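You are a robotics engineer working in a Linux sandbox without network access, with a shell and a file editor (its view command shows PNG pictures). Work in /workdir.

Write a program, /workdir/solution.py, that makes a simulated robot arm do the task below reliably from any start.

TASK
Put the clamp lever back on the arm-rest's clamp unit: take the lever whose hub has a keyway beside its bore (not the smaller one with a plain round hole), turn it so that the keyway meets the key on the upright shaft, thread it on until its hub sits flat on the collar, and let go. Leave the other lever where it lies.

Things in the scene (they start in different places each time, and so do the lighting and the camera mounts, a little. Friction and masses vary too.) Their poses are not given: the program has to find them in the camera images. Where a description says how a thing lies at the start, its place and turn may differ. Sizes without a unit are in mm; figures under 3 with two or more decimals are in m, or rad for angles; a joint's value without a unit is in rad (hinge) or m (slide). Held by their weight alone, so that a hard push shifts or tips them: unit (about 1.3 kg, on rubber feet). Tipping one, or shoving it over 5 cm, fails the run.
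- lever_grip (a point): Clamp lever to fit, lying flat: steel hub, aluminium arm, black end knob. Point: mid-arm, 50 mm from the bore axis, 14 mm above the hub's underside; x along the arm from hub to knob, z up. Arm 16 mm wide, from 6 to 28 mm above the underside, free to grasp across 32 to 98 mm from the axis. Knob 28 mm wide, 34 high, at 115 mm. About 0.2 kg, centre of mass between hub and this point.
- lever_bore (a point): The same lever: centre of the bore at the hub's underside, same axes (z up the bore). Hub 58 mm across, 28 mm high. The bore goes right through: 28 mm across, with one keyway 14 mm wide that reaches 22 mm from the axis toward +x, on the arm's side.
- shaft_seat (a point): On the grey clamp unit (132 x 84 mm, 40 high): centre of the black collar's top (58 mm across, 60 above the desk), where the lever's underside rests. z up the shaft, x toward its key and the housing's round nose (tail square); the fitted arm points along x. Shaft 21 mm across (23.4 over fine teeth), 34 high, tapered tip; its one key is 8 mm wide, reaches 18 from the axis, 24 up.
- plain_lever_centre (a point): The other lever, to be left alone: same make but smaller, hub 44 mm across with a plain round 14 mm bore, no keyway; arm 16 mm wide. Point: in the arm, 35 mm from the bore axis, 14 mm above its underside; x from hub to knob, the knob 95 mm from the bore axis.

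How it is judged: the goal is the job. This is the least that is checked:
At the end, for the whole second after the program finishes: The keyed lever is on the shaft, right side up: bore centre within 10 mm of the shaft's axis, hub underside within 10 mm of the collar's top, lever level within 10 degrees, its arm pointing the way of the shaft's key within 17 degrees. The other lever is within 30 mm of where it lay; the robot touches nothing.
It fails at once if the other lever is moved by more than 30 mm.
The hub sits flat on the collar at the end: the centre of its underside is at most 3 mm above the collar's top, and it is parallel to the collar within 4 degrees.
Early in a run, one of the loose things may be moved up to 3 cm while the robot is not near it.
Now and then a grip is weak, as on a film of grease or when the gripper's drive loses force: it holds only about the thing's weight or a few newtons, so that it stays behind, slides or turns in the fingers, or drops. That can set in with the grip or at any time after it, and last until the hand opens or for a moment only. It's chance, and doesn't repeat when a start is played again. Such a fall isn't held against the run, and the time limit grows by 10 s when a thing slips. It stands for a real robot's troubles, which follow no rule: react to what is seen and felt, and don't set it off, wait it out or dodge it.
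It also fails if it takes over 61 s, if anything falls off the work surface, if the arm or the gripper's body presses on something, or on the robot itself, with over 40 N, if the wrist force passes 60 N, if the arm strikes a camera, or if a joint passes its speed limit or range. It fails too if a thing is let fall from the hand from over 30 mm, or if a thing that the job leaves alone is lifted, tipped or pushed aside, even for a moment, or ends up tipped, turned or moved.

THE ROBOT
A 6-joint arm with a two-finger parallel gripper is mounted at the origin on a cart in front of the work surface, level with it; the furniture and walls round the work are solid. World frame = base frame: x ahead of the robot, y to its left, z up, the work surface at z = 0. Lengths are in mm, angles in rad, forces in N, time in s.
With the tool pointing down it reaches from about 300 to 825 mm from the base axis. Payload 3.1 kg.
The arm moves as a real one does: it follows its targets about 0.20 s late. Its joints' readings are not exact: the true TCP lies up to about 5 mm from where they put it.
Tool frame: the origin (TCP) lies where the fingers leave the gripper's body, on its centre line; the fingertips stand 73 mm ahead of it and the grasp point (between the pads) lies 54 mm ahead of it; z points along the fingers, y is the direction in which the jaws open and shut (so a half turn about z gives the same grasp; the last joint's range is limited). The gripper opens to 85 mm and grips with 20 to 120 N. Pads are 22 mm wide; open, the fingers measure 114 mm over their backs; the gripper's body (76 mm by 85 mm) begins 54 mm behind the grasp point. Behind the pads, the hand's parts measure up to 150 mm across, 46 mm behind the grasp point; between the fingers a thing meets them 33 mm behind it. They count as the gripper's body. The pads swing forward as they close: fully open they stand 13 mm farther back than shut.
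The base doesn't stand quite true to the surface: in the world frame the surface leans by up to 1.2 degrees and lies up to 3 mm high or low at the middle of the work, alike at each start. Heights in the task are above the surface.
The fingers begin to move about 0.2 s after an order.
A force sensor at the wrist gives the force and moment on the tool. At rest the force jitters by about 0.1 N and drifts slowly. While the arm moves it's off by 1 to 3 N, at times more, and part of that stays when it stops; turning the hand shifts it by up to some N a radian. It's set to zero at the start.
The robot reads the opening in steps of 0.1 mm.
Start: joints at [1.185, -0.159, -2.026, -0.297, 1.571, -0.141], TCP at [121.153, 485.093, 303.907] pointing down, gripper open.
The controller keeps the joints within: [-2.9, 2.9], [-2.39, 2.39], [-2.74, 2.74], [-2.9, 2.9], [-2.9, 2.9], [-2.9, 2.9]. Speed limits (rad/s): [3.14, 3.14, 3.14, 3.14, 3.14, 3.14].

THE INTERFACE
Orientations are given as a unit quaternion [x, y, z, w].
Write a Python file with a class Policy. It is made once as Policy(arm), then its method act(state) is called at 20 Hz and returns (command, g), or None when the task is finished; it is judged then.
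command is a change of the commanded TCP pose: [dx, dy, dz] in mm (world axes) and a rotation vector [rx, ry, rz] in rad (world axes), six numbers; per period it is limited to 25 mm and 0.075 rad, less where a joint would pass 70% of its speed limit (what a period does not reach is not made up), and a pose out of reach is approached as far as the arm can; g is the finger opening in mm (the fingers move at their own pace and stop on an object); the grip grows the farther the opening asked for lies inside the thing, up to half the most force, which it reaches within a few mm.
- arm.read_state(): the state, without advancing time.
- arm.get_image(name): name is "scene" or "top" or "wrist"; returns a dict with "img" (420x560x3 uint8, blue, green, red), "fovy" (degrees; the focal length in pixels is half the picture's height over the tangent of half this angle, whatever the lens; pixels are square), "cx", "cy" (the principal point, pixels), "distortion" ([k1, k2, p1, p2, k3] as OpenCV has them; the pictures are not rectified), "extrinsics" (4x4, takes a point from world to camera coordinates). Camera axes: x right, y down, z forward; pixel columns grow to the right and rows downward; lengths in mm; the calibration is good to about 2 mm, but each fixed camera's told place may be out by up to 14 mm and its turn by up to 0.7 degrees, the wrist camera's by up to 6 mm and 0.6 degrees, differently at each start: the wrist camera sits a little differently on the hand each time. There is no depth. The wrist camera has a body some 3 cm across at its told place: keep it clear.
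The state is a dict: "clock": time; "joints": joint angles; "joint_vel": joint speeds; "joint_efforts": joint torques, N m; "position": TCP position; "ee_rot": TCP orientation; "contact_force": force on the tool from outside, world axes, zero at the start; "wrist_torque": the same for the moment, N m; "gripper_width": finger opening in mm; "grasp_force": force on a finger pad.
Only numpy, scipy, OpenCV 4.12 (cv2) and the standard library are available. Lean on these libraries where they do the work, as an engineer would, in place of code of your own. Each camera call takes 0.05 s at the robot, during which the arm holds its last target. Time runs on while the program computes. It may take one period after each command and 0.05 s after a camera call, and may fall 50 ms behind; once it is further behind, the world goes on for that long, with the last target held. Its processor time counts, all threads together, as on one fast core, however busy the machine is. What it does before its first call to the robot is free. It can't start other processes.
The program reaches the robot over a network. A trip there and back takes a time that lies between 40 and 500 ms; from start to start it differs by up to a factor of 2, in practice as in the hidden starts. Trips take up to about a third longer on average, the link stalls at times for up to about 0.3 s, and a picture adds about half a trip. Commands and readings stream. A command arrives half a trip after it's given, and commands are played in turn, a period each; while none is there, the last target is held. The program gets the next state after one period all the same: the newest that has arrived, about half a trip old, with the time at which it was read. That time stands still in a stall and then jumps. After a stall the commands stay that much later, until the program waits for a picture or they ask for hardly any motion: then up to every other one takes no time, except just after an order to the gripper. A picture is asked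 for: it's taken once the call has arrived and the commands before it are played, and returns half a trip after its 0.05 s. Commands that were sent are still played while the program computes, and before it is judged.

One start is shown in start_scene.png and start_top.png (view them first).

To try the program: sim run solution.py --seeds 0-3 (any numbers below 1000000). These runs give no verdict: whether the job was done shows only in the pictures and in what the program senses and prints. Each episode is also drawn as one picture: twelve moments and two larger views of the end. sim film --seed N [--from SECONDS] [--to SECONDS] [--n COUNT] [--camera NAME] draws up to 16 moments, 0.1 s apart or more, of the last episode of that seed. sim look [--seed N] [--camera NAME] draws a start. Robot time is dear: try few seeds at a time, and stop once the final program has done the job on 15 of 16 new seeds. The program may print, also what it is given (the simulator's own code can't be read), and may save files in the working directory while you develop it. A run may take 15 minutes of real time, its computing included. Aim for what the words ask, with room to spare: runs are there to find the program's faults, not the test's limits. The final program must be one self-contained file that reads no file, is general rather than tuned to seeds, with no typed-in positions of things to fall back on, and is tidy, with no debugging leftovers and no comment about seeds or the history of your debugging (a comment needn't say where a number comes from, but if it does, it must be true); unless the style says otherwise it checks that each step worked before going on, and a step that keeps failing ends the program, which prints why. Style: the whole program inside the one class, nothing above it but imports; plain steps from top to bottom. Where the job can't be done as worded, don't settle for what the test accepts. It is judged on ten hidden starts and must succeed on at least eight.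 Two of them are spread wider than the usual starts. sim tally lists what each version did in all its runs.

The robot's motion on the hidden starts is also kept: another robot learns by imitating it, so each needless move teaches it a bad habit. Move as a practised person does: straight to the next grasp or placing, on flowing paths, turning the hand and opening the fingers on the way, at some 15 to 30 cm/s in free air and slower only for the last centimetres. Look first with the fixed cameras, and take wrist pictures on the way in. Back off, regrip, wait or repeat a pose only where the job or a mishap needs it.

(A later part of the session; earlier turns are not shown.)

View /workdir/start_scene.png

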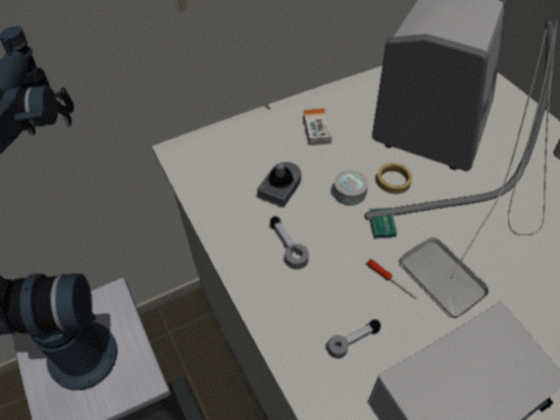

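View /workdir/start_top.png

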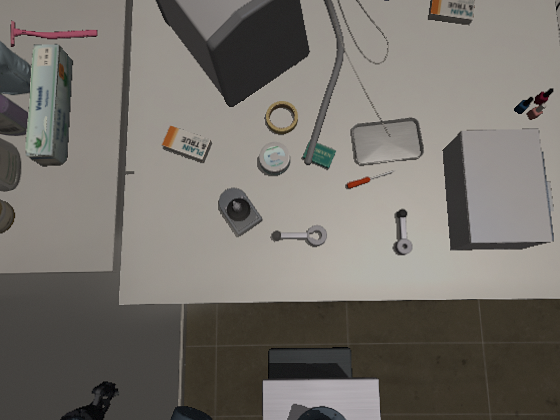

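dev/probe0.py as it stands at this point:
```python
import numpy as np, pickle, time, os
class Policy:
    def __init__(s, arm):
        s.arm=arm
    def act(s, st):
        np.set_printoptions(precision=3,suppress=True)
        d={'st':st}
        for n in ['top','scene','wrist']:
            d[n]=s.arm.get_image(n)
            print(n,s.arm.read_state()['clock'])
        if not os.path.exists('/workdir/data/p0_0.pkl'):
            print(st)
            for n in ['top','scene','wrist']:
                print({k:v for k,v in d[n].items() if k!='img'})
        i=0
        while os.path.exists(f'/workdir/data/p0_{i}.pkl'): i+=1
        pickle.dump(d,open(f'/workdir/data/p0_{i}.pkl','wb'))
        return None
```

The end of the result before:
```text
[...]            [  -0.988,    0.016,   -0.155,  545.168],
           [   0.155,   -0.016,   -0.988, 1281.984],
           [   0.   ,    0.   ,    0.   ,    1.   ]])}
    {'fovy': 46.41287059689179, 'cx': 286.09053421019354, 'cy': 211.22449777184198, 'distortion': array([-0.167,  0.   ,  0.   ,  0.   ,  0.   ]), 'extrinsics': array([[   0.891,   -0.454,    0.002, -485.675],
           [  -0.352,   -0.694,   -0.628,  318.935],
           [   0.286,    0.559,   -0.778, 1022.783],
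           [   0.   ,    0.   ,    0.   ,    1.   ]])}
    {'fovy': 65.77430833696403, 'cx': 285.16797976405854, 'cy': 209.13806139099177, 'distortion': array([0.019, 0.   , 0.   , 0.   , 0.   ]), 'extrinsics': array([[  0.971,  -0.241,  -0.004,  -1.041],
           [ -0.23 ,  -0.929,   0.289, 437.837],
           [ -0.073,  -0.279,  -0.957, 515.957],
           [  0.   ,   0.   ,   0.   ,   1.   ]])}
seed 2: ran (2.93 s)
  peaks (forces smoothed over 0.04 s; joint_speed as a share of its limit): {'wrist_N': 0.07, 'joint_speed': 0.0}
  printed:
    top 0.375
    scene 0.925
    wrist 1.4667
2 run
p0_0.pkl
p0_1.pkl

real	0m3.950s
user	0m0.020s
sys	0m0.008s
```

```bash
cd /workdir; sim run dev/probe0.py --seeds 3-24 | grep -E "^seed|wrist " | paste - - ; cat > dev/a.py <<'E'
import pickle,numpy as np
from scipy.spatial.transform import Rotation as R
np.set_printoptions(precision=3,suppress=True,linewidth=200)
for i in range(8):
    d=pickle.load(open(f'data/p0_{i}.pkl','rb'))
    T=np.eye(4);T[:3,:3]=R.from_quat(d['st']['ee_rot']).as_matrix();T[:3,3]=d['st']['position']
    X=np.linalg.inv(T)@np.linalg.inv(d['wrist']['extrinsics'])
    print(d['st']['position'],d['st']['joints'],X[:3,3],R.from_matrix(X[:3,:3]).as_euler('xyz',degrees=True),[ (np.linalg.inv(d[n]['extrinsics'])[:3,3]) for n in ['top','scene']],d['wrist']['fovy'],d['wrist']['distortion'][0])
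print(T,X)
E
python3 dev/a.py
```

```text
seed 3: ran (2.43 s)	    wrist 1.025
seed 4: ran (2.63 s)	    wrist 1.2
seed 5: ran (2.39 s)	    wrist 0.9917
seed 6: ran (2.54 s)	    wrist 1.125
seed 7: ran (2.82 s)	    wrist 1.3667
seed 8: ran (2.23 s)	    wrist 0.85
seed 9: ran (2.26 s)	    wrist 0.8667
seed 10: ran (2.52 s)	    wrist 1.1
seed 11: ran (2.26 s)	    wrist 0.8667
seed 12: ran (2.75 s)	    wrist 1.3083
seed 13: ran (2.6 s)	    wrist 1.175
seed 14: ran (2.73 s)	    wrist 1.2917
seed 15: ran (2.24 s)	    wrist 0.8583
seed 16: ran (2.33 s)	    wrist 0.9333
seed 17: ran (2.33 s)	    wrist 0.9333
seed 18: ran (2.4 s)	    wrist 1.0
seed 19: ran (2.33 s)	    wrist 0.9333
seed 20: ran (2.48 s)	    wrist 1.075
seed 21: ran (2.72 s)	    wrist 1.275
seed 22: ran (2.64 s)	    wrist 1.2083
seed 23: ran (2.41 s)	    wrist 1.0
seed 24: ran (2.45 s)	    wrist 1.0417
[119.33  482.577 298.681] [ 1.186 -0.158 -2.033 -0.289  1.573 -0.141] [ 70.108   2.61  -69.847] [-15.999   0.006  89.957] [array([ 341.652,  119.313, 1349.557]), array([ 252.116, -570.668,  997.226])] 65.77430833696403 0.019479454508128023
[119.325 482.578 298.682] [ 1.186 -0.158 -2.033 -0.289  1.573 -0.141] [ 70.108   2.611 -69.845] [-15.998   0.006  89.957] [array([ 335.047,  108.529, 1387.549]), array([ 225.272, -585.157, 1003.174])] 65.77430833696403 0.019479454508128023
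[119.326 482.577 298.679] [ 1.186 -0.158 -2.033 -0.289  1.573 -0.141] [ 70.11    2.612 -69.85 ] [-15.998   0.007  89.958] [array([ 349.346,  108.5  , 1380.736]), array([ 237.442, -571.604, 1007.779])] 65.77430833696403 0.019479454508128023
[119.327 482.579 298.687] [ 1.186 -0.158 -2.033 -0.289  1.573 -0.141] [ 70.109   2.608 -69.838] [-15.999   0.006  89.958] [array([ 322.489,  115.475, 1375.133]), array([ 243.213, -558.631, 1000.003])] 65.77430833696403 0.019479454508128023
[119.328 482.576 298.68 ] [ 1.186 -0.158 -2.033 -0.289  1.573 -0.141] [ 70.108   2.609 -69.849] [-15.998   0.006  89.957] [array([ 345.463,  116.255, 1342.692]), array([ 243.128, -562.946, 1025.952])] 65.77430833696403 0.019479454508128023
[119.336 482.575 298.686] [ 1.186 -0.159 -2.033 -0.289  1.573 -0.141] [ 70.11    2.602 -69.842] [-15.999   0.005  89.956] [array([ 326.751,   98.849, 1381.991]), array([ 252.177, -556.345, 1026.22 ])] 65.77430833696403 0.019479454508128023
[119.326 482.577 298.69 ] [ 1.186 -0.159 -2.033 -0.289  1.573 -0.141] [ 70.108   2.611 -69.835] [-15.999   0.005  89.957] [array([ 325.162,  115.185, 1377.465]), array([ 224.132, -554.844,  998.841])] 65.77430833696403 0.019479454508128023
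[119.329 482.576 298.674] [ 1.186 -0.158 -2.033 -0.289  1.573 -0.141] [ 70.107   2.608 -69.855] [-15.997   0.007  89.958] [array([ 335.726,  107.078, 1381.757]), array([ 219.218, -562.955,  998.94 ])] 65.77430833696403 0.019479454508128023
[[  0.242   0.97   -0.007 119.329]
 [  0.97   -0.242  -0.012 482.576]
 [ -0.014  -0.004  -1.    298.674]
 [  0.      0.      0.      1.   ]] [[  0.001  -0.961  -0.276  70.107]
 [  1.      0.001   0.      2.608]
 [ -0.     -0.276   0.961 -69.855]
 [  0.      0.      0.      1.   ]]
```

```bash
cd /workdir; cat > dev/b.py <<'E'
import pickle,numpy as np,cv2
def proj(c,P):
    f=210/np.tan(np.radians(c['fovy'])/2);E=c['extrinsics'];q=P@E[:3,:3].T+E[:3,3];u=q[...,:2]/q[...,2:]
    u=u*(1+c['distortion'][0]*(u**2).sum(-1,keepdims=True));return u*f+[c['cx'],c['cy']]
def ortho(c,z,s=2):
    x,y=np.meshgrid(np.arange(800,250,-s),np.arange(600,-450,-s),indexing='ij')
    uv=proj(c,np.stack([x,y,0*x+z],-1).astype(float)).astype(np.float32)
    return cv2.remap(c['img'],uv,None,cv2.INTER_CUBIC)
if __name__=='__main__':
  ims=[ortho(pickle.load(open(f'data/p0_{i}.pkl','rb'))['top'],28) for i in range(24)]
  cv2.imwrite('pics/o.png',np.vstack([np.hstack(ims[4*r:4*r+4]) for r in range(6)]))
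E
python3 dev/b.py
```

View /workdir/pics/o.png

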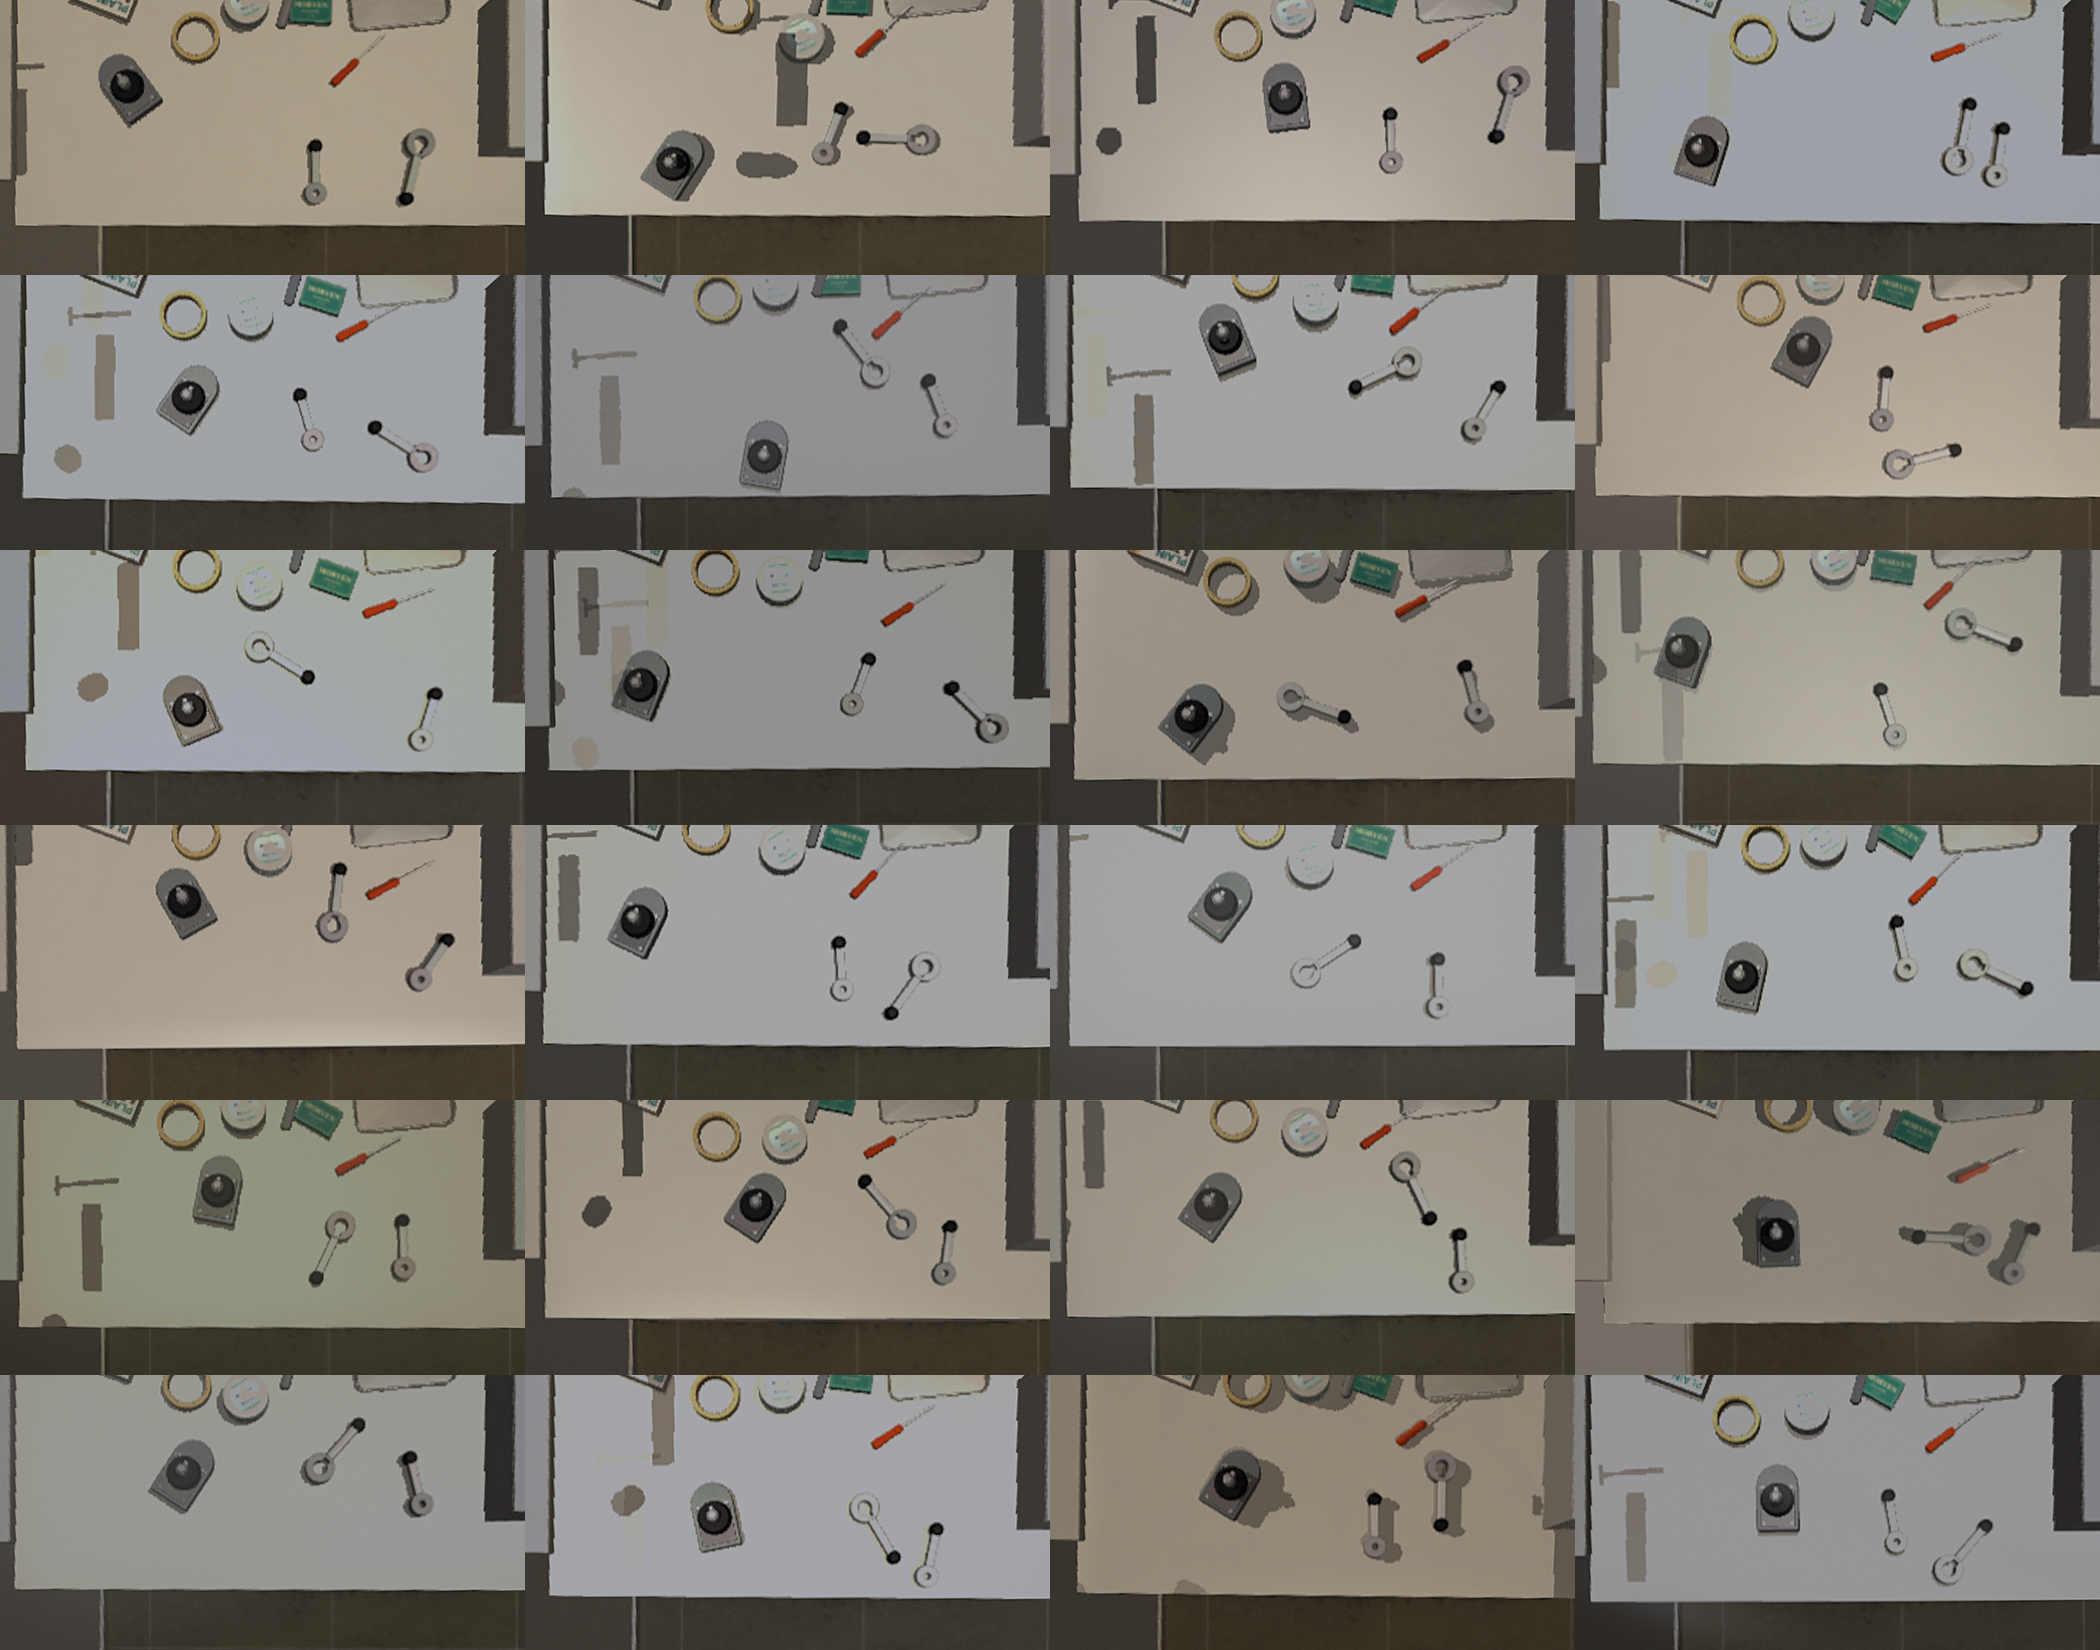

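```bash
cd /workdir; cat > dev/probe1.py <<'E'
import numpy as np, pickle, os
from scipy.spatial.transform import Rotation as R
class Policy:
    def __init__(s, arm):
        s.arm=arm; s.gen=None; s.log=[]; s.pics=[]
    def act(s, st):
        s.st=st
        if s.gen is None:
            s.p=st['position'].copy(); s.r=R.from_quat(st['ee_rot']); s.g=85; s.gen=s.run()
        s.log.append((st,s.p.copy(),s.r.as_quat(),s.g))
        c=next(s.gen,None)
        if c is None: pickle.dump((s.log,s.pics),open('/workdir/data/p1.pkl','wb'))
        return c
    def down(s,yaw): return R.from_euler('z',yaw)*R.from_euler('x',np.pi)
    def go(s,p,yaw,v=250,wait=10):
        p=np.array(p,float);p0=s.p.copy();r0=s.r;rv=(s.down(yaw)*r0.inv()).as_rotvec()
        n=int(20*1.5*max(np.linalg.norm(p-p0)/v,np.linalg.norm(rv)/1.3))+3
        for i in range(1,n+1):
            t=i/n;t=t*t*(3-2*t);pn=p0+(p-p0)*t;rn=R.from_rotvec(rv*t)*r0
            c=np.r_[pn-s.p,(rn*s.r.inv()).as_rotvec()];s.p,s.r=pn,rn
            yield c,s.g
        for i in range(wait): yield np.zeros(6),s.g
    def pic(s,n='wrist'):
        d=s.arm.get_image(n);d['st']=s.arm.read_state();s.pics.append(d)
    def run(s):
        np.set_printoptions(precision=3,suppress=True)
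        U=np.array([470,295.]);uy=-0.6
        yield from s.go([*(U+[-30,0]),270],0.6);s.pic()
        yield from s.go([*(U+[0,0]),200],0);s.pic()
        yield from s.go([*(U+[-30,0]),200],0);s.pic()
        yield from s.go([524,-147,220],-np.pi/2);s.pic()
        s.g=50
        yield from s.go([524,-147,150],-np.pi/2);s.pic()
        yield from s.go([524,-147,120],-np.pi/2);s.pic()
        yield from s.go([524,-147,150],0,wait=0)
        yield from s.go([524,-147,220],np.pi/2);s.pic()
        yield from s.go([524,-147,150],np.pi/2);s.pic()
        yield from s.go([524,-147,120],np.pi/2);s.pic()
        print(s.st,s.p)
E
sim run dev/probe1.py --seeds 2; python3 -c "
import pickle,cv2,numpy as np
l,p=pickle.load(open('data/p1.pkl','rb'))
im=[d['img'] for d in p]
cv2.imwrite('pics/o.png',np.vstack([np.hstack(im[3*r:3*r+3]) for r in range(3)]))"
```

View /workdir/pics/o.png

```text
seed 2: ran (22.62 s)
  peaks (forces smoothed over 0.04 s; joint_speed as a share of its limit): {'wrist_N': 1.92, 'joint_speed': 0.38}
  printed:
    {'clock': 20.6167, 'joints': array([-0.402,  0.295, -2.127, -0.848,  1.585, -1.972]), 'joint_vel': array([-0.   ,  0.105, -0.021, -0.138,  0.001, -0.   ]), 'joint_efforts': array([ -3.786, -14.458,   8.36 ,  -7.552,   0.69 ,  -0.952]), 'position': array([ 525.528, -144.368,  128.906]), 'ee_rot': array([ 0.707,  0.707,  0.006, -0.004]), 'contact_force': array([ 0.263,  0.7  , -0.28 ]), 'wrist_torque': array([-0.024,  0.015,  0.006]), 'grasp_force': 0.0, 'gripper_width': 50.05} [ 524. -147.  120.]
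seed 2 drawn, picture: /workdir/pics/film_25_2.png
1 run
```

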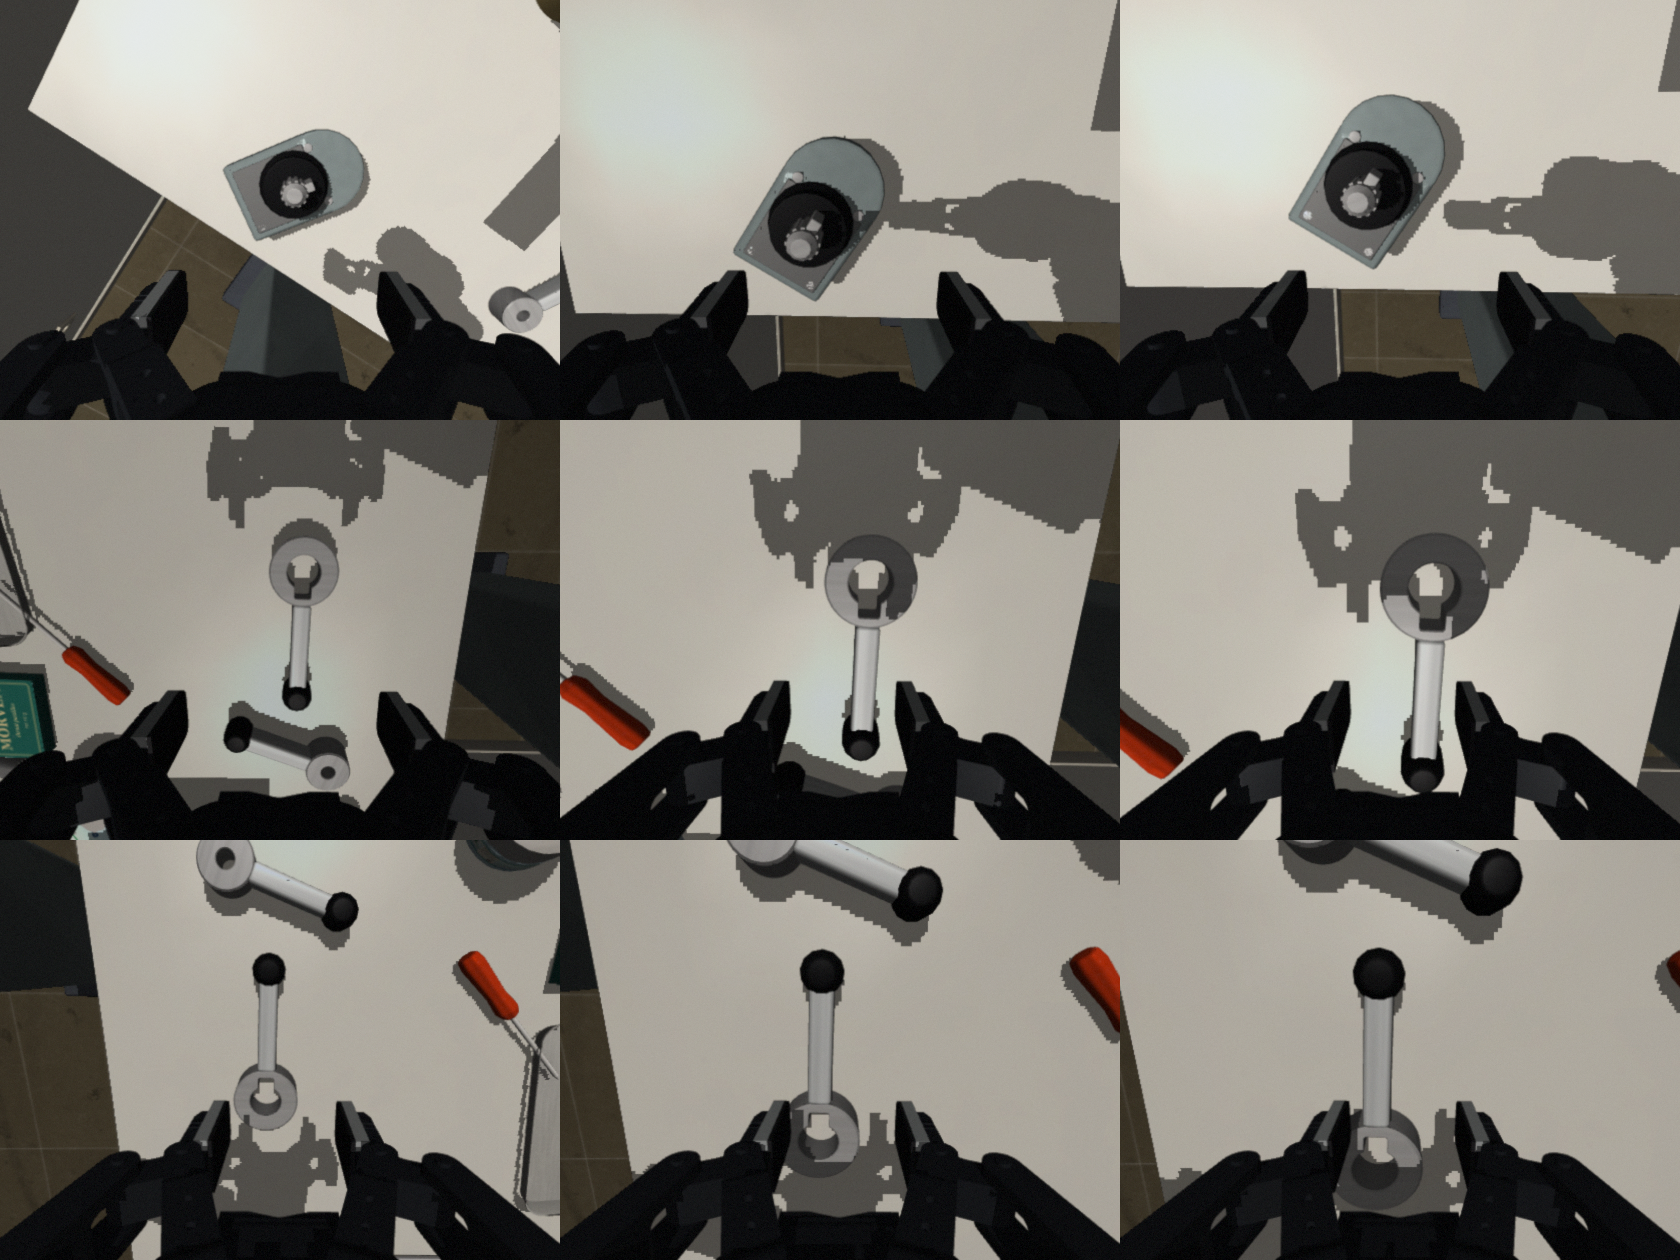

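```bash
cd /workdir; cat > dev/c.py <<'E'
import pickle,cv2,numpy as np
from scipy.spatial.transform import Rotation as R
np.set_printoptions(precision=2,suppress=True,linewidth=220)
l,p=pickle.load(open('data/p1.pkl','rb'))
for i,(st,pc,q,g) in enumerate(l):
    if i<75 and i%2==0 or i%8==0: print(i,round(st['clock'],3),pc,st['position']-pc,np.degrees((R.from_quat(st['ee_rot'])*R.from_quat(q).inv()).as_rotvec()),st['contact_force'],st['wrist_torque'],st['joints'])
X=np.array([[0.001,-0.961,-0.276,70.107],[1,0.001,0,2.608],[0,-0.276,0.961,-69.855],[0,0,0,1]])
for d in p:
    print(d['st']['clock'],(np.linalg.inv(d['extrinsics'])@np.linalg.inv(X))[:3,3],d['st']['position'],d.keys())
a=cv2.resize(p[2]['img'][80:280,150:360],None,fx=4,fy=4,interpolation=cv2.INTER_CUBIC)
b=cv2.resize(p[1]['img'][120:320,150:360],None,fx=4,fy=4,interpolation=cv2.INTER_CUBIC)
c=cv2.resize(p[5]['img'][100:300,210:420],None,fx=4,fy=4,interpolation=cv2.INTER_CUBIC)
d=cv2.resize(p[8]['img'][90:290,150:360],None,fx=4,fy=4,interpolation=cv2.INTER_CUBIC)
cv2.imwrite('pics/o.png',(255*(np.vstack([np.hstack([a,b]),np.hstack([c,d])])/255)**.7).astype(np.uint8))
E
python3 dev/c.py
```

View /workdir/pics/o.png

View /workdir/pics/film_25_2.png

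```text
0 0.0 [119.33 482.58 298.68] [0. 0. 0.] [0. 0. 0.] [0. 0. 0.] [-0.  0.  0.] [ 1.19 -0.16 -2.03 -0.29  1.57 -0.14]
2 0.0 [121.02 481.59 298.53] [-1.69  0.99  0.15] [-0.    0.    0.22] [0. 0. 0.] [-0.  0.  0.] [ 1.19 -0.16 -2.03 -0.29  1.57 -0.14]
4 0.033 [125.9  478.73 298.09] [-6.55  3.84  0.6 ] [-0.01  0.01  0.85] [ 0.02 -0.06  0.03] [-0.   -0.01 -0.  ] [ 1.19 -0.16 -2.03 -0.29  1.57 -0.14]
6 0.133 [133.67 474.19 297.4 ] [-14.32   8.38   1.32] [-0.02  0.03  1.86] [ 0.1  -0.07 -0.06] [ 0.01 -0.01 -0.  ] [ 1.19 -0.16 -2.03 -0.29  1.57 -0.14]
8 0.233 [144.03 468.12 296.47] [-24.69  14.44   2.26] [-0.03  0.05  3.21] [ 0.06 -0.07 -0.05] [-0. -0.  0.] [ 1.19 -0.16 -2.03 -0.29  1.57 -0.14]
10 0.333 [156.7  460.72 295.34] [-37.36  21.82   3.56] [-0.04  0.07  4.85] [ 0.08 -0.06 -0.2 ] [-0.    0.01  0.01] [ 1.19 -0.16 -2.03 -0.29  1.57 -0.14]
12 0.433 [171.36 452.14 294.03] [-51.26  30.18   5.9 ] [0.07 0.03 6.66] [-0.31 -0.31 -0.83] [-0.01  0.02 -0.01] [ 1.18 -0.16 -2.03 -0.29  1.57 -0.14]
14 0.533 [187.73 442.56 292.56] [-62.6   38.81  10.26] [ 0.48 -0.1   8.19] [0.39 0.34 0.51] [ 0.02 -0.03  0.01] [ 1.17 -0.17 -2.03 -0.29  1.57 -0.14]
16 0.633 [205.51 432.16 290.97] [-72.01  45.18  12.  ] [ 0.54 -0.22  9.44] [-0.88  0.61 -0.02] [ 0.    0.   -0.01] [ 1.16 -0.17 -2.04 -0.3   1.57 -0.14]
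18 0.733 [224.4  421.11 289.28] [-80.27  50.38  12.65] [ 0.5  -0.26 10.49] [-0.2  -0.29 -0.03] [-0.01  0.02 -0.01] [ 1.13 -0.18 -2.05 -0.3   1.57 -0.14]
20 0.833 [244.11 409.59 287.52] [-87.31  54.77  13.29] [ 0.48 -0.3  11.48] [-0.18 -0.34  0.28] [-0.    0.01  0.01] [ 1.1  -0.19 -2.06 -0.3   1.57 -0.14]
22 0.933 [264.33 397.76 285.71] [-93.21  58.37  13.83] [ 0.45 -0.31 12.25] [-0.58 -0.42  0.04] [-0.01  0.01 -0.01] [ 1.07 -0.2  -2.07 -0.31  1.57 -0.14]
24 1.033 [284.78 385.8  283.88] [-97.72  61.13  14.28] [ 0.42 -0.33 12.84] [-0.22 -0.12  0.36] [-0.01  0.02 -0.01] [ 1.03 -0.2  -2.08 -0.31  1.57 -0.15]
26 1.133 [305.15 373.88 282.06] [-100.74   63.01   14.58] [ 0.4  -0.35 13.24] [-0.25 -0.83  0.77] [ 0.    0.01 -0.01] [ 0.99 -0.21 -2.09 -0.31  1.57 -0.15]
28 1.233 [325.15 362.18 280.27] [-102.23   63.99   14.74] [ 0.37 -0.37 13.44] [-0.82 -0.97  0.21] [-0.01  0.01  0.01] [ 0.94 -0.21 -2.1  -0.32  1.57 -0.15]
30 1.333 [344.49 350.87 278.54] [-102.23   63.97   14.82] [ 0.35 -0.4  13.43] [-0.15 -1.11 -1.41] [-0.    0.01 -0.02] [ 0.9  -0.21 -2.1  -0.33  1.57 -0.16]
32 1.433 [362.86 340.12 276.9 ] [-100.81   62.95   16.41] [ 0.46 -0.58 13.23] [-0.13 -0.81 -1.16] [-0.02  0.02 -0.  ] [ 0.85 -0.21 -2.11 -0.33  1.57 -0.16]
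34 1.533 [379.97 330.11 275.37] [-97.81  61.12  17.22] [ 0.53 -0.72 12.82] [ 0.    0.02 -1.13] [-0.01  0.01 -0.01] [ 0.8  -0.21 -2.11 -0.34  1.57 -0.16]
36 1.633 [395.53 321.01 273.98] [-93.77  57.86  15.46] [ 0.42 -0.64 12.21] [ 0.03 -0.66 -0.32] [-0.02  0.   -0.01] [ 0.75 -0.2  -2.11 -0.35  1.57 -0.16]
38 1.733 [409.23 313.   272.75] [-88.82  53.26  11.92] [ 0.2  -0.4  11.41] [-0.64 -1.15 -0.82] [-0.02  0.01 -0.01] [ 0.71 -0.18 -2.11 -0.36  1.57 -0.16]
40 1.833 [420.78 306.24 271.72] [-81.41  48.58  10.68] [ 0.16 -0.38 10.44] [ 0.18 -0.61 -0.37] [-0.    0.   -0.02] [ 0.66 -0.17 -2.1  -0.37  1.57 -0.16]
42 1.933 [429.88 300.92 270.9 ] [-72.17  43.16   9.97] [ 0.17 -0.41  9.32] [-1.77 -0.81 -0.12] [-0.01 -0.   -0.01] [ 0.62 -0.15 -2.09 -0.38  1.57 -0.16]
44 2.033 [436.25 297.2  270.34] [-61.28  36.64   9.02] [ 0.16 -0.44  8.03] [-0.74 -0.3  -0.07] [-0.   -0.   -0.01] [ 0.59 -0.13 -2.08 -0.39  1.57 -0.16]
46 2.133 [439.57 295.25 270.04] [-48.43  28.71   7.93] [ 0.17 -0.47  6.3 ] [-0.62 -0.3  -0.28] [-0.01 -0.01 -0.02] [ 0.55 -0.11 -2.06 -0.39  1.57 -0.16]
48 2.233 [440. 295. 270.] [-33.42  19.63   7.13] [ 0.2  -0.54  4.28] [-0.98 -0.28 -0.38] [-0.   -0.01 -0.01] [ 0.52 -0.09 -2.05 -0.4   1.57 -0.15]
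50 2.333 [440. 295. 270.] [-19.63  11.32   6.74] [-0.11 -0.82  2.58] [-0.7  -0.23 -0.31] [ 0.03  0.02 -0.02] [ 0.5  -0.07 -2.03 -0.41  1.56 -0.15]
52 2.433 [440. 295. 270.] [-10.57   7.21   6.04] [-0.08 -0.85  1.49] [-0.86 -1.    0.13] [-0.03 -0.02 -0.03] [ 0.48 -0.05 -2.02 -0.41  1.56 -0.14]
54 2.533 [440. 295. 270.] [-4.26  4.49  5.47] [-0.   -0.83  0.71] [-0.62 -0.91  0.16] [ 0.01 -0.02 -0.  ] [ 0.47 -0.04 -2.01 -0.41  1.56 -0.14]
56 2.633 [440. 295. 270.] [-0.71  3.12  5.19] [ 0.09 -0.81  0.28] [-0.66 -1.21  0.09] [-0.01  0.   -0.02] [ 0.46 -0.03 -2.01 -0.42  1.57 -0.14]
58 3.275 [440.34 295.   269.21] [1.45 2.54 6.  ] [ 0.24 -0.78  0.35] [-0.92 -0.88 -0.07] [-0.01  0.01 -0.02] [ 0.46 -0.03 -2.   -0.42  1.57 -0.14]
60 3.375 [442.77 295.   263.54] [-0.96  2.52 11.68] [ 0.22 -0.79  3.13] [-0.84 -0.87  0.09] [-0.01  0.01 -0.02] [ 0.46 -0.03 -2.   -0.42  1.57 -0.14]
62 3.475 [446.96 295.   253.76] [-5.13  2.51 21.46] [ 0.19 -0.8   7.93] [-0.85 -0.87  0.06] [-0.01  0.01 -0.01] [ 0.46 -0.03 -2.   -0.42  1.57 -0.14]
64 3.575 [452.2  295.   241.53] [-10.37   2.51  33.69] [ 0.15 -0.81 13.94] [-0.83 -0.84  0.04] [-0.01 -0.   -0.02] [ 0.46 -0.03 -2.   -0.42  1.57 -0.14]
66 3.675 [457.8  295.   228.47] [-15.89   2.53  46.64] [ 0.11 -0.82 20.25] [-1.06 -1.19  0.29] [-0.02  0.01 -0.02] [ 0.46 -0.03 -2.   -0.42  1.57 -0.14]
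68 3.775 [463.04 295.   216.24] [-19.86   2.84  57.98] [ 0.1  -0.95 25.27] [-1.53 -0.47  0.51] [-0.01  0.02 -0.02] [ 0.46 -0.02 -2.   -0.42  1.57 -0.12]
70 3.875 [467.23 295.   206.46] [-20.86   3.43  64.37] [ 0.13 -1.14 27.49] [-1.42 -0.53  0.97] [-0.    0.02 -0.02] [ 0.46 -0.01 -2.   -0.44  1.57 -0.08]
72 3.975 [469.66 295.   200.79] [-18.4    4.17  63.8 ] [ 0.19 -1.38 26.08] [-1.   -0.43  0.85] [-0.01  0.02 -0.01] [ 0.46  0.01 -2.   -0.47  1.57 -0.01]
74 4.075 [470. 295. 200.] [-13.98   4.4   53.36] [ 0.23 -1.3  21.11] [-0.36 -1.34 -0.49] [-0.03  0.   -0.01] [ 0.45  0.04 -2.01 -0.5   1.57  0.08]
80 4.375 [470. 295. 200.] [ 0.14  4.4  19.59] [ 0.17 -1.11  5.06] [-2.34 -1.02 -0.26] [-0.   -0.   -0.02] [ 0.44  0.13 -2.02 -0.59  1.57  0.35]
88 5.325 [442.22 295.   200.  ] [29.65  2.56  5.33] [-0.22 -0.79 -0.05] [-1.65 -0.9   0.15] [ 0.01 -0.   -0.02] [ 0.44  0.16 -2.03 -0.62  1.56  0.44]
96 5.725 [440. 295. 200.] [18.29  0.54  2.35] [-0.45 -0.54 -0.27] [-1.39 -1.1   0.43] [ 0.02  0.01 -0.02] [ 0.45  0.13 -2.07 -0.63  1.56  0.45]
104 6.667 [441.83 285.39 200.43] [ 0.01 12.11  4.78] [-0.27 -0.79  1.91] [-1.67 -1.01 -0.06] [ 0.    0.   -0.02] [ 0.46  0.09 -2.11 -0.63  1.56  0.46]
112 7.067 [451.11 236.51 202.65] [-10.02  59.1    2.77] [-0.32 -0.76 11.29] [-1.85 -0.47  0.01] [ 0.02  0.01 -0.02] [ 0.46  0.08 -2.11 -0.63  1.56  0.47]
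120 7.467 [465.8  159.22 206.14] [-16.24  99.01   1.98] [-0.09 -0.86 19.3 ] [-1.6 -0.9  0.1] [ 0.02  0.   -0.04] [ 0.39  0.04 -2.15 -0.63  1.57  0.53]
128 7.867 [483.11  68.18 210.26] [-19.42 119.07   0.86] [-0.41 -0.7  23.54] [-3.56 -0.66  0.05] [ 0.01 -0.01 -0.02] [ 0.25 -0.02 -2.2  -0.62  1.56  0.64]
136 8.267 [500.23 -21.94 214.34] [-19.61 121.47   0.81] [-0.58 -0.53 24.03] [-2.89  0.01 -0.3 ] [-0.   -0.02 -0.02] [ 0.06 -0.06 -2.22 -0.6   1.56  0.77]
144 8.667 [514.4  -96.48 217.71] [-19.45 104.83   0.35] [-0.63 -0.19 20.58] [-2.4   0.77 -0.26] [ 0.   -0.01 -0.03] [-0.12 -0.05 -2.2  -0.59  1.56  0.91]
152 9.067 [ 522.82 -140.78  219.72] [-13.74  63.71   2.16] [-0.98  0.12 12.75] [-2.77  0.58 -0.12] [ 0.04 -0.04 -0.03] [-0.28  0.   -2.13 -0.57  1.55  1.04]
160 9.467 [ 524. -147.  220.] [-2.25 18.53  4.43] [-0.9   0.24  3.33] [-2.44  0.99 -0.09] [-0.01 -0.03 -0.02] [-0.37  0.07 -2.06 -0.56  1.55  1.14]
168 10.417 [ 524.  -147.   213.9] [ 1.83  2.54 11.32] [-0.79  0.23 -0.04] [-3.    1.16 -0.06] [-0.   -0.03 -0.01] [-0.39  0.09 -2.03 -0.55  1.56  1.18]
176 10.817 [ 524.   -147.    151.63] [ 1.91  2.5  72.38] [-0.74  0.34 -0.04] [-3.34  0.98  0.2 ] [ 0.01  0.   -0.01] [-0.39  0.09 -2.03 -0.55  1.56  1.18]
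184 11.217 [ 524. -147.  150.] [ 3.89  1.62 24.97] [-0.81  0.18 -0.05] [-2.85  1.08  0.22] [-0.01 -0.02 -0.01] [-0.39  0.19 -2.09 -0.71  1.56  1.18]
192 12.167 [ 524.   -147.    122.22] [ 1.86  2.5  33.06] [-0.79  0.23 -0.05] [-2.75  1.12  0.06] [-0.01 -0.03 -0.01] [-0.39  0.23 -2.11 -0.77  1.56  1.18]
200 12.567 [ 524. -147.  120.] [ 1.95  2.45 20.62] [-0.78  0.24 -0.05] [-2.57  1.04 -0.3 ] [-0.01 -0.03 -0.02] [-0.39  0.27 -2.12 -0.82  1.56  1.18]
208 13.517 [ 524.   -147.    121.35] [1.84 2.51 3.9 ] [-0.8  0.2 -4.1] [-2.94  0.97  0.15] [-0.01 -0.01 -0.  ] [-0.39  0.31 -2.13 -0.87  1.56  1.18]
216 13.917 [ 524.   -147.    127.78] [ 1.84  2.51 -2.54] [ -0.82   0.08 -21.67] [-2.76  1.07  0.3 ] [-0.   -0.03 -0.01] [-0.39  0.31 -2.13 -0.87  1.56  1.15]
224 14.317 [ 524.   -147.    136.73] [ 1.93  2.69 -9.02] [ -0.77  -0.14 -33.63] [-2.47  0.95 -0.32] [ 0.01 -0.02 -0.02] [-0.39  0.3  -2.13 -0.86  1.56  0.89]
232 14.717 [ 524.   -147.    145.09] [ 1.4   2.77 -9.62] [ -0.59  -0.37 -33.65] [-2.53  0.23  0.07] [ 0.01 -0.02 -0.02] [-0.39  0.28 -2.13 -0.85  1.56  0.45]
240 15.117 [ 524.   -147.    149.77] [ 0.19  3.24 -7.01] [ -0.3   -0.37 -21.48] [-2.71 -0.47  0.39] [ 0.01 -0.01 -0.02] [-0.4   0.26 -2.13 -0.82  1.57 -0.01]
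248 15.517 [ 524.   -147.    154.46] [-1.13  3.79 -7.32] [-0.04 -0.25 -9.89] [-1.94 -1.05  0.03] [ 0.01 -0.01 -0.02] [-0.4   0.24 -2.13 -0.81  1.57 -0.32]
256 15.917 [ 524.   -147.    170.58] [  0.96   2.89 -15.37] [  0.01  -0.66 -23.8 ] [-1.52 -0.21  0.04] [ 0.01 -0.01 -0.03] [-0.4   0.23 -2.12 -0.79  1.57 -0.44]
264 16.317 [ 524.   -147.    191.69] [  1.     2.87 -23.44] [  0.3   -0.62 -34.23] [-1.2  -0.92  0.26] [ 0.01  0.   -0.03] [-0.4   0.2  -2.11 -0.75  1.58 -0.74]
272 16.717 [ 524.   -147.    210.54] [  1.08   2.85 -22.25] [  0.6   -0.43 -32.72] [-1.15 -1.25 -0.01] [-0.01  0.02 -0.02] [-0.4   0.15 -2.09 -0.68  1.58 -1.19]
280 17.117 [ 524.   -147.    219.86] [  1.13   2.83 -11.56] [  0.77  -0.22 -19.02] [-0.08  0.63 -0.32] [-0.01  0.02  0.01] [-0.4   0.11 -2.06 -0.6   1.58 -1.64]
288 17.517 [ 524. -147.  220.] [1.16 2.82 1.09] [ 0.83 -0.13 -2.86] [ 0.22  0.31 -0.01] [-0.01  0.01  0.01] [-0.4   0.09 -2.04 -0.56  1.59 -1.92]
296 18.467 [ 524.   -147.    189.76] [ 1.83  2.53 35.44] [ 0.79 -0.24 -0.05] [0.17 0.38 0.19] [-0.02  0.01  0.  ] [-0.4   0.09 -2.03 -0.55  1.59 -1.97]
304 18.867 [ 524. -147.  150.] [ 4.26  1.54 67.89] [ 0.53 -0.83 -0.04] [0.69 0.37 0.04] [-0.01  0.02  0.01] [-0.4   0.1  -2.04 -0.59  1.58 -1.97]
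312 19.267 [ 524. -147.  150.] [ 3.74  1.71 14.22] [ 0.65 -0.54 -0.04] [ 0.23 -0.11 -0.04] [-0.01 -0.    0.  ] [-0.4   0.21 -2.1  -0.75  1.58 -1.97]
320 20.217 [ 524. -147.  120.] [ 1.86  2.5  35.26] [ 0.78 -0.24 -0.05] [0.11 0.32 0.13] [-0.01  0.02 -0.  ] [-0.4   0.23 -2.11 -0.77  1.58 -1.97]
328 20.617 [ 524. -147.  120.] [1.53 2.63 8.91] [ 0.83 -0.12 -0.05] [ 0.26  0.7  -0.28] [-0.02  0.02  0.01] [-0.4   0.3  -2.13 -0.85  1.58 -1.97]
3.225 [441.69 297.62 275.1 ] [441.78 297.55 275.22] dict_keys(['img', 'fovy', 'cx', 'cy', 'distortion', 'extrinsics', 'st'])
5.075 [472.38 297.96 206.25] [472.   297.67 205.6 ] dict_keys(['img', 'fovy', 'cx', 'cy', 'distortion', 'extrinsics', 'st'])
6.4167 [442.07 297.44 205.  ] [441.92 297.38 205.18] dict_keys(['img', 'fovy', 'cx', 'cy', 'distortion', 'extrinsics', 'st'])
10.3167 [ 525.81 -144.34  225.09] [ 525.83 -144.42  225.21] dict_keys(['img', 'fovy', 'cx', 'cy', 'distortion', 'extrinsics', 'st'])
11.9167 [ 526.23 -144.69  155.9 ] [ 525.96 -144.56  155.48] dict_keys(['img', 'fovy', 'cx', 'cy', 'distortion', 'extrinsics', 'st'])
13.2667 [ 525.91 -144.56  125.45] [ 525.87 -144.51  125.35] dict_keys(['img', 'fovy', 'cx', 'cy', 'distortion', 'extrinsics', 'st'])
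18.2167 [ 525.73 -144.39  224.79] [ 525.8  -144.45  225.13] dict_keys(['img', 'fovy', 'cx', 'cy', 'distortion', 'extrinsics', 'st'])
19.8167 [ 526.27 -144.64  156.31] [ 525.97 -144.55  155.55] dict_keys(['img', 'fovy', 'cx', 'cy', 'distortion', 'extrinsics', 'st'])
21.1583 [ 525.9  -144.49  125.45] [ 525.87 -144.5   125.35] dict_keys(['img', 'fovy', 'cx', 'cy', 'distortion', 'extrinsics', 'st'])
```

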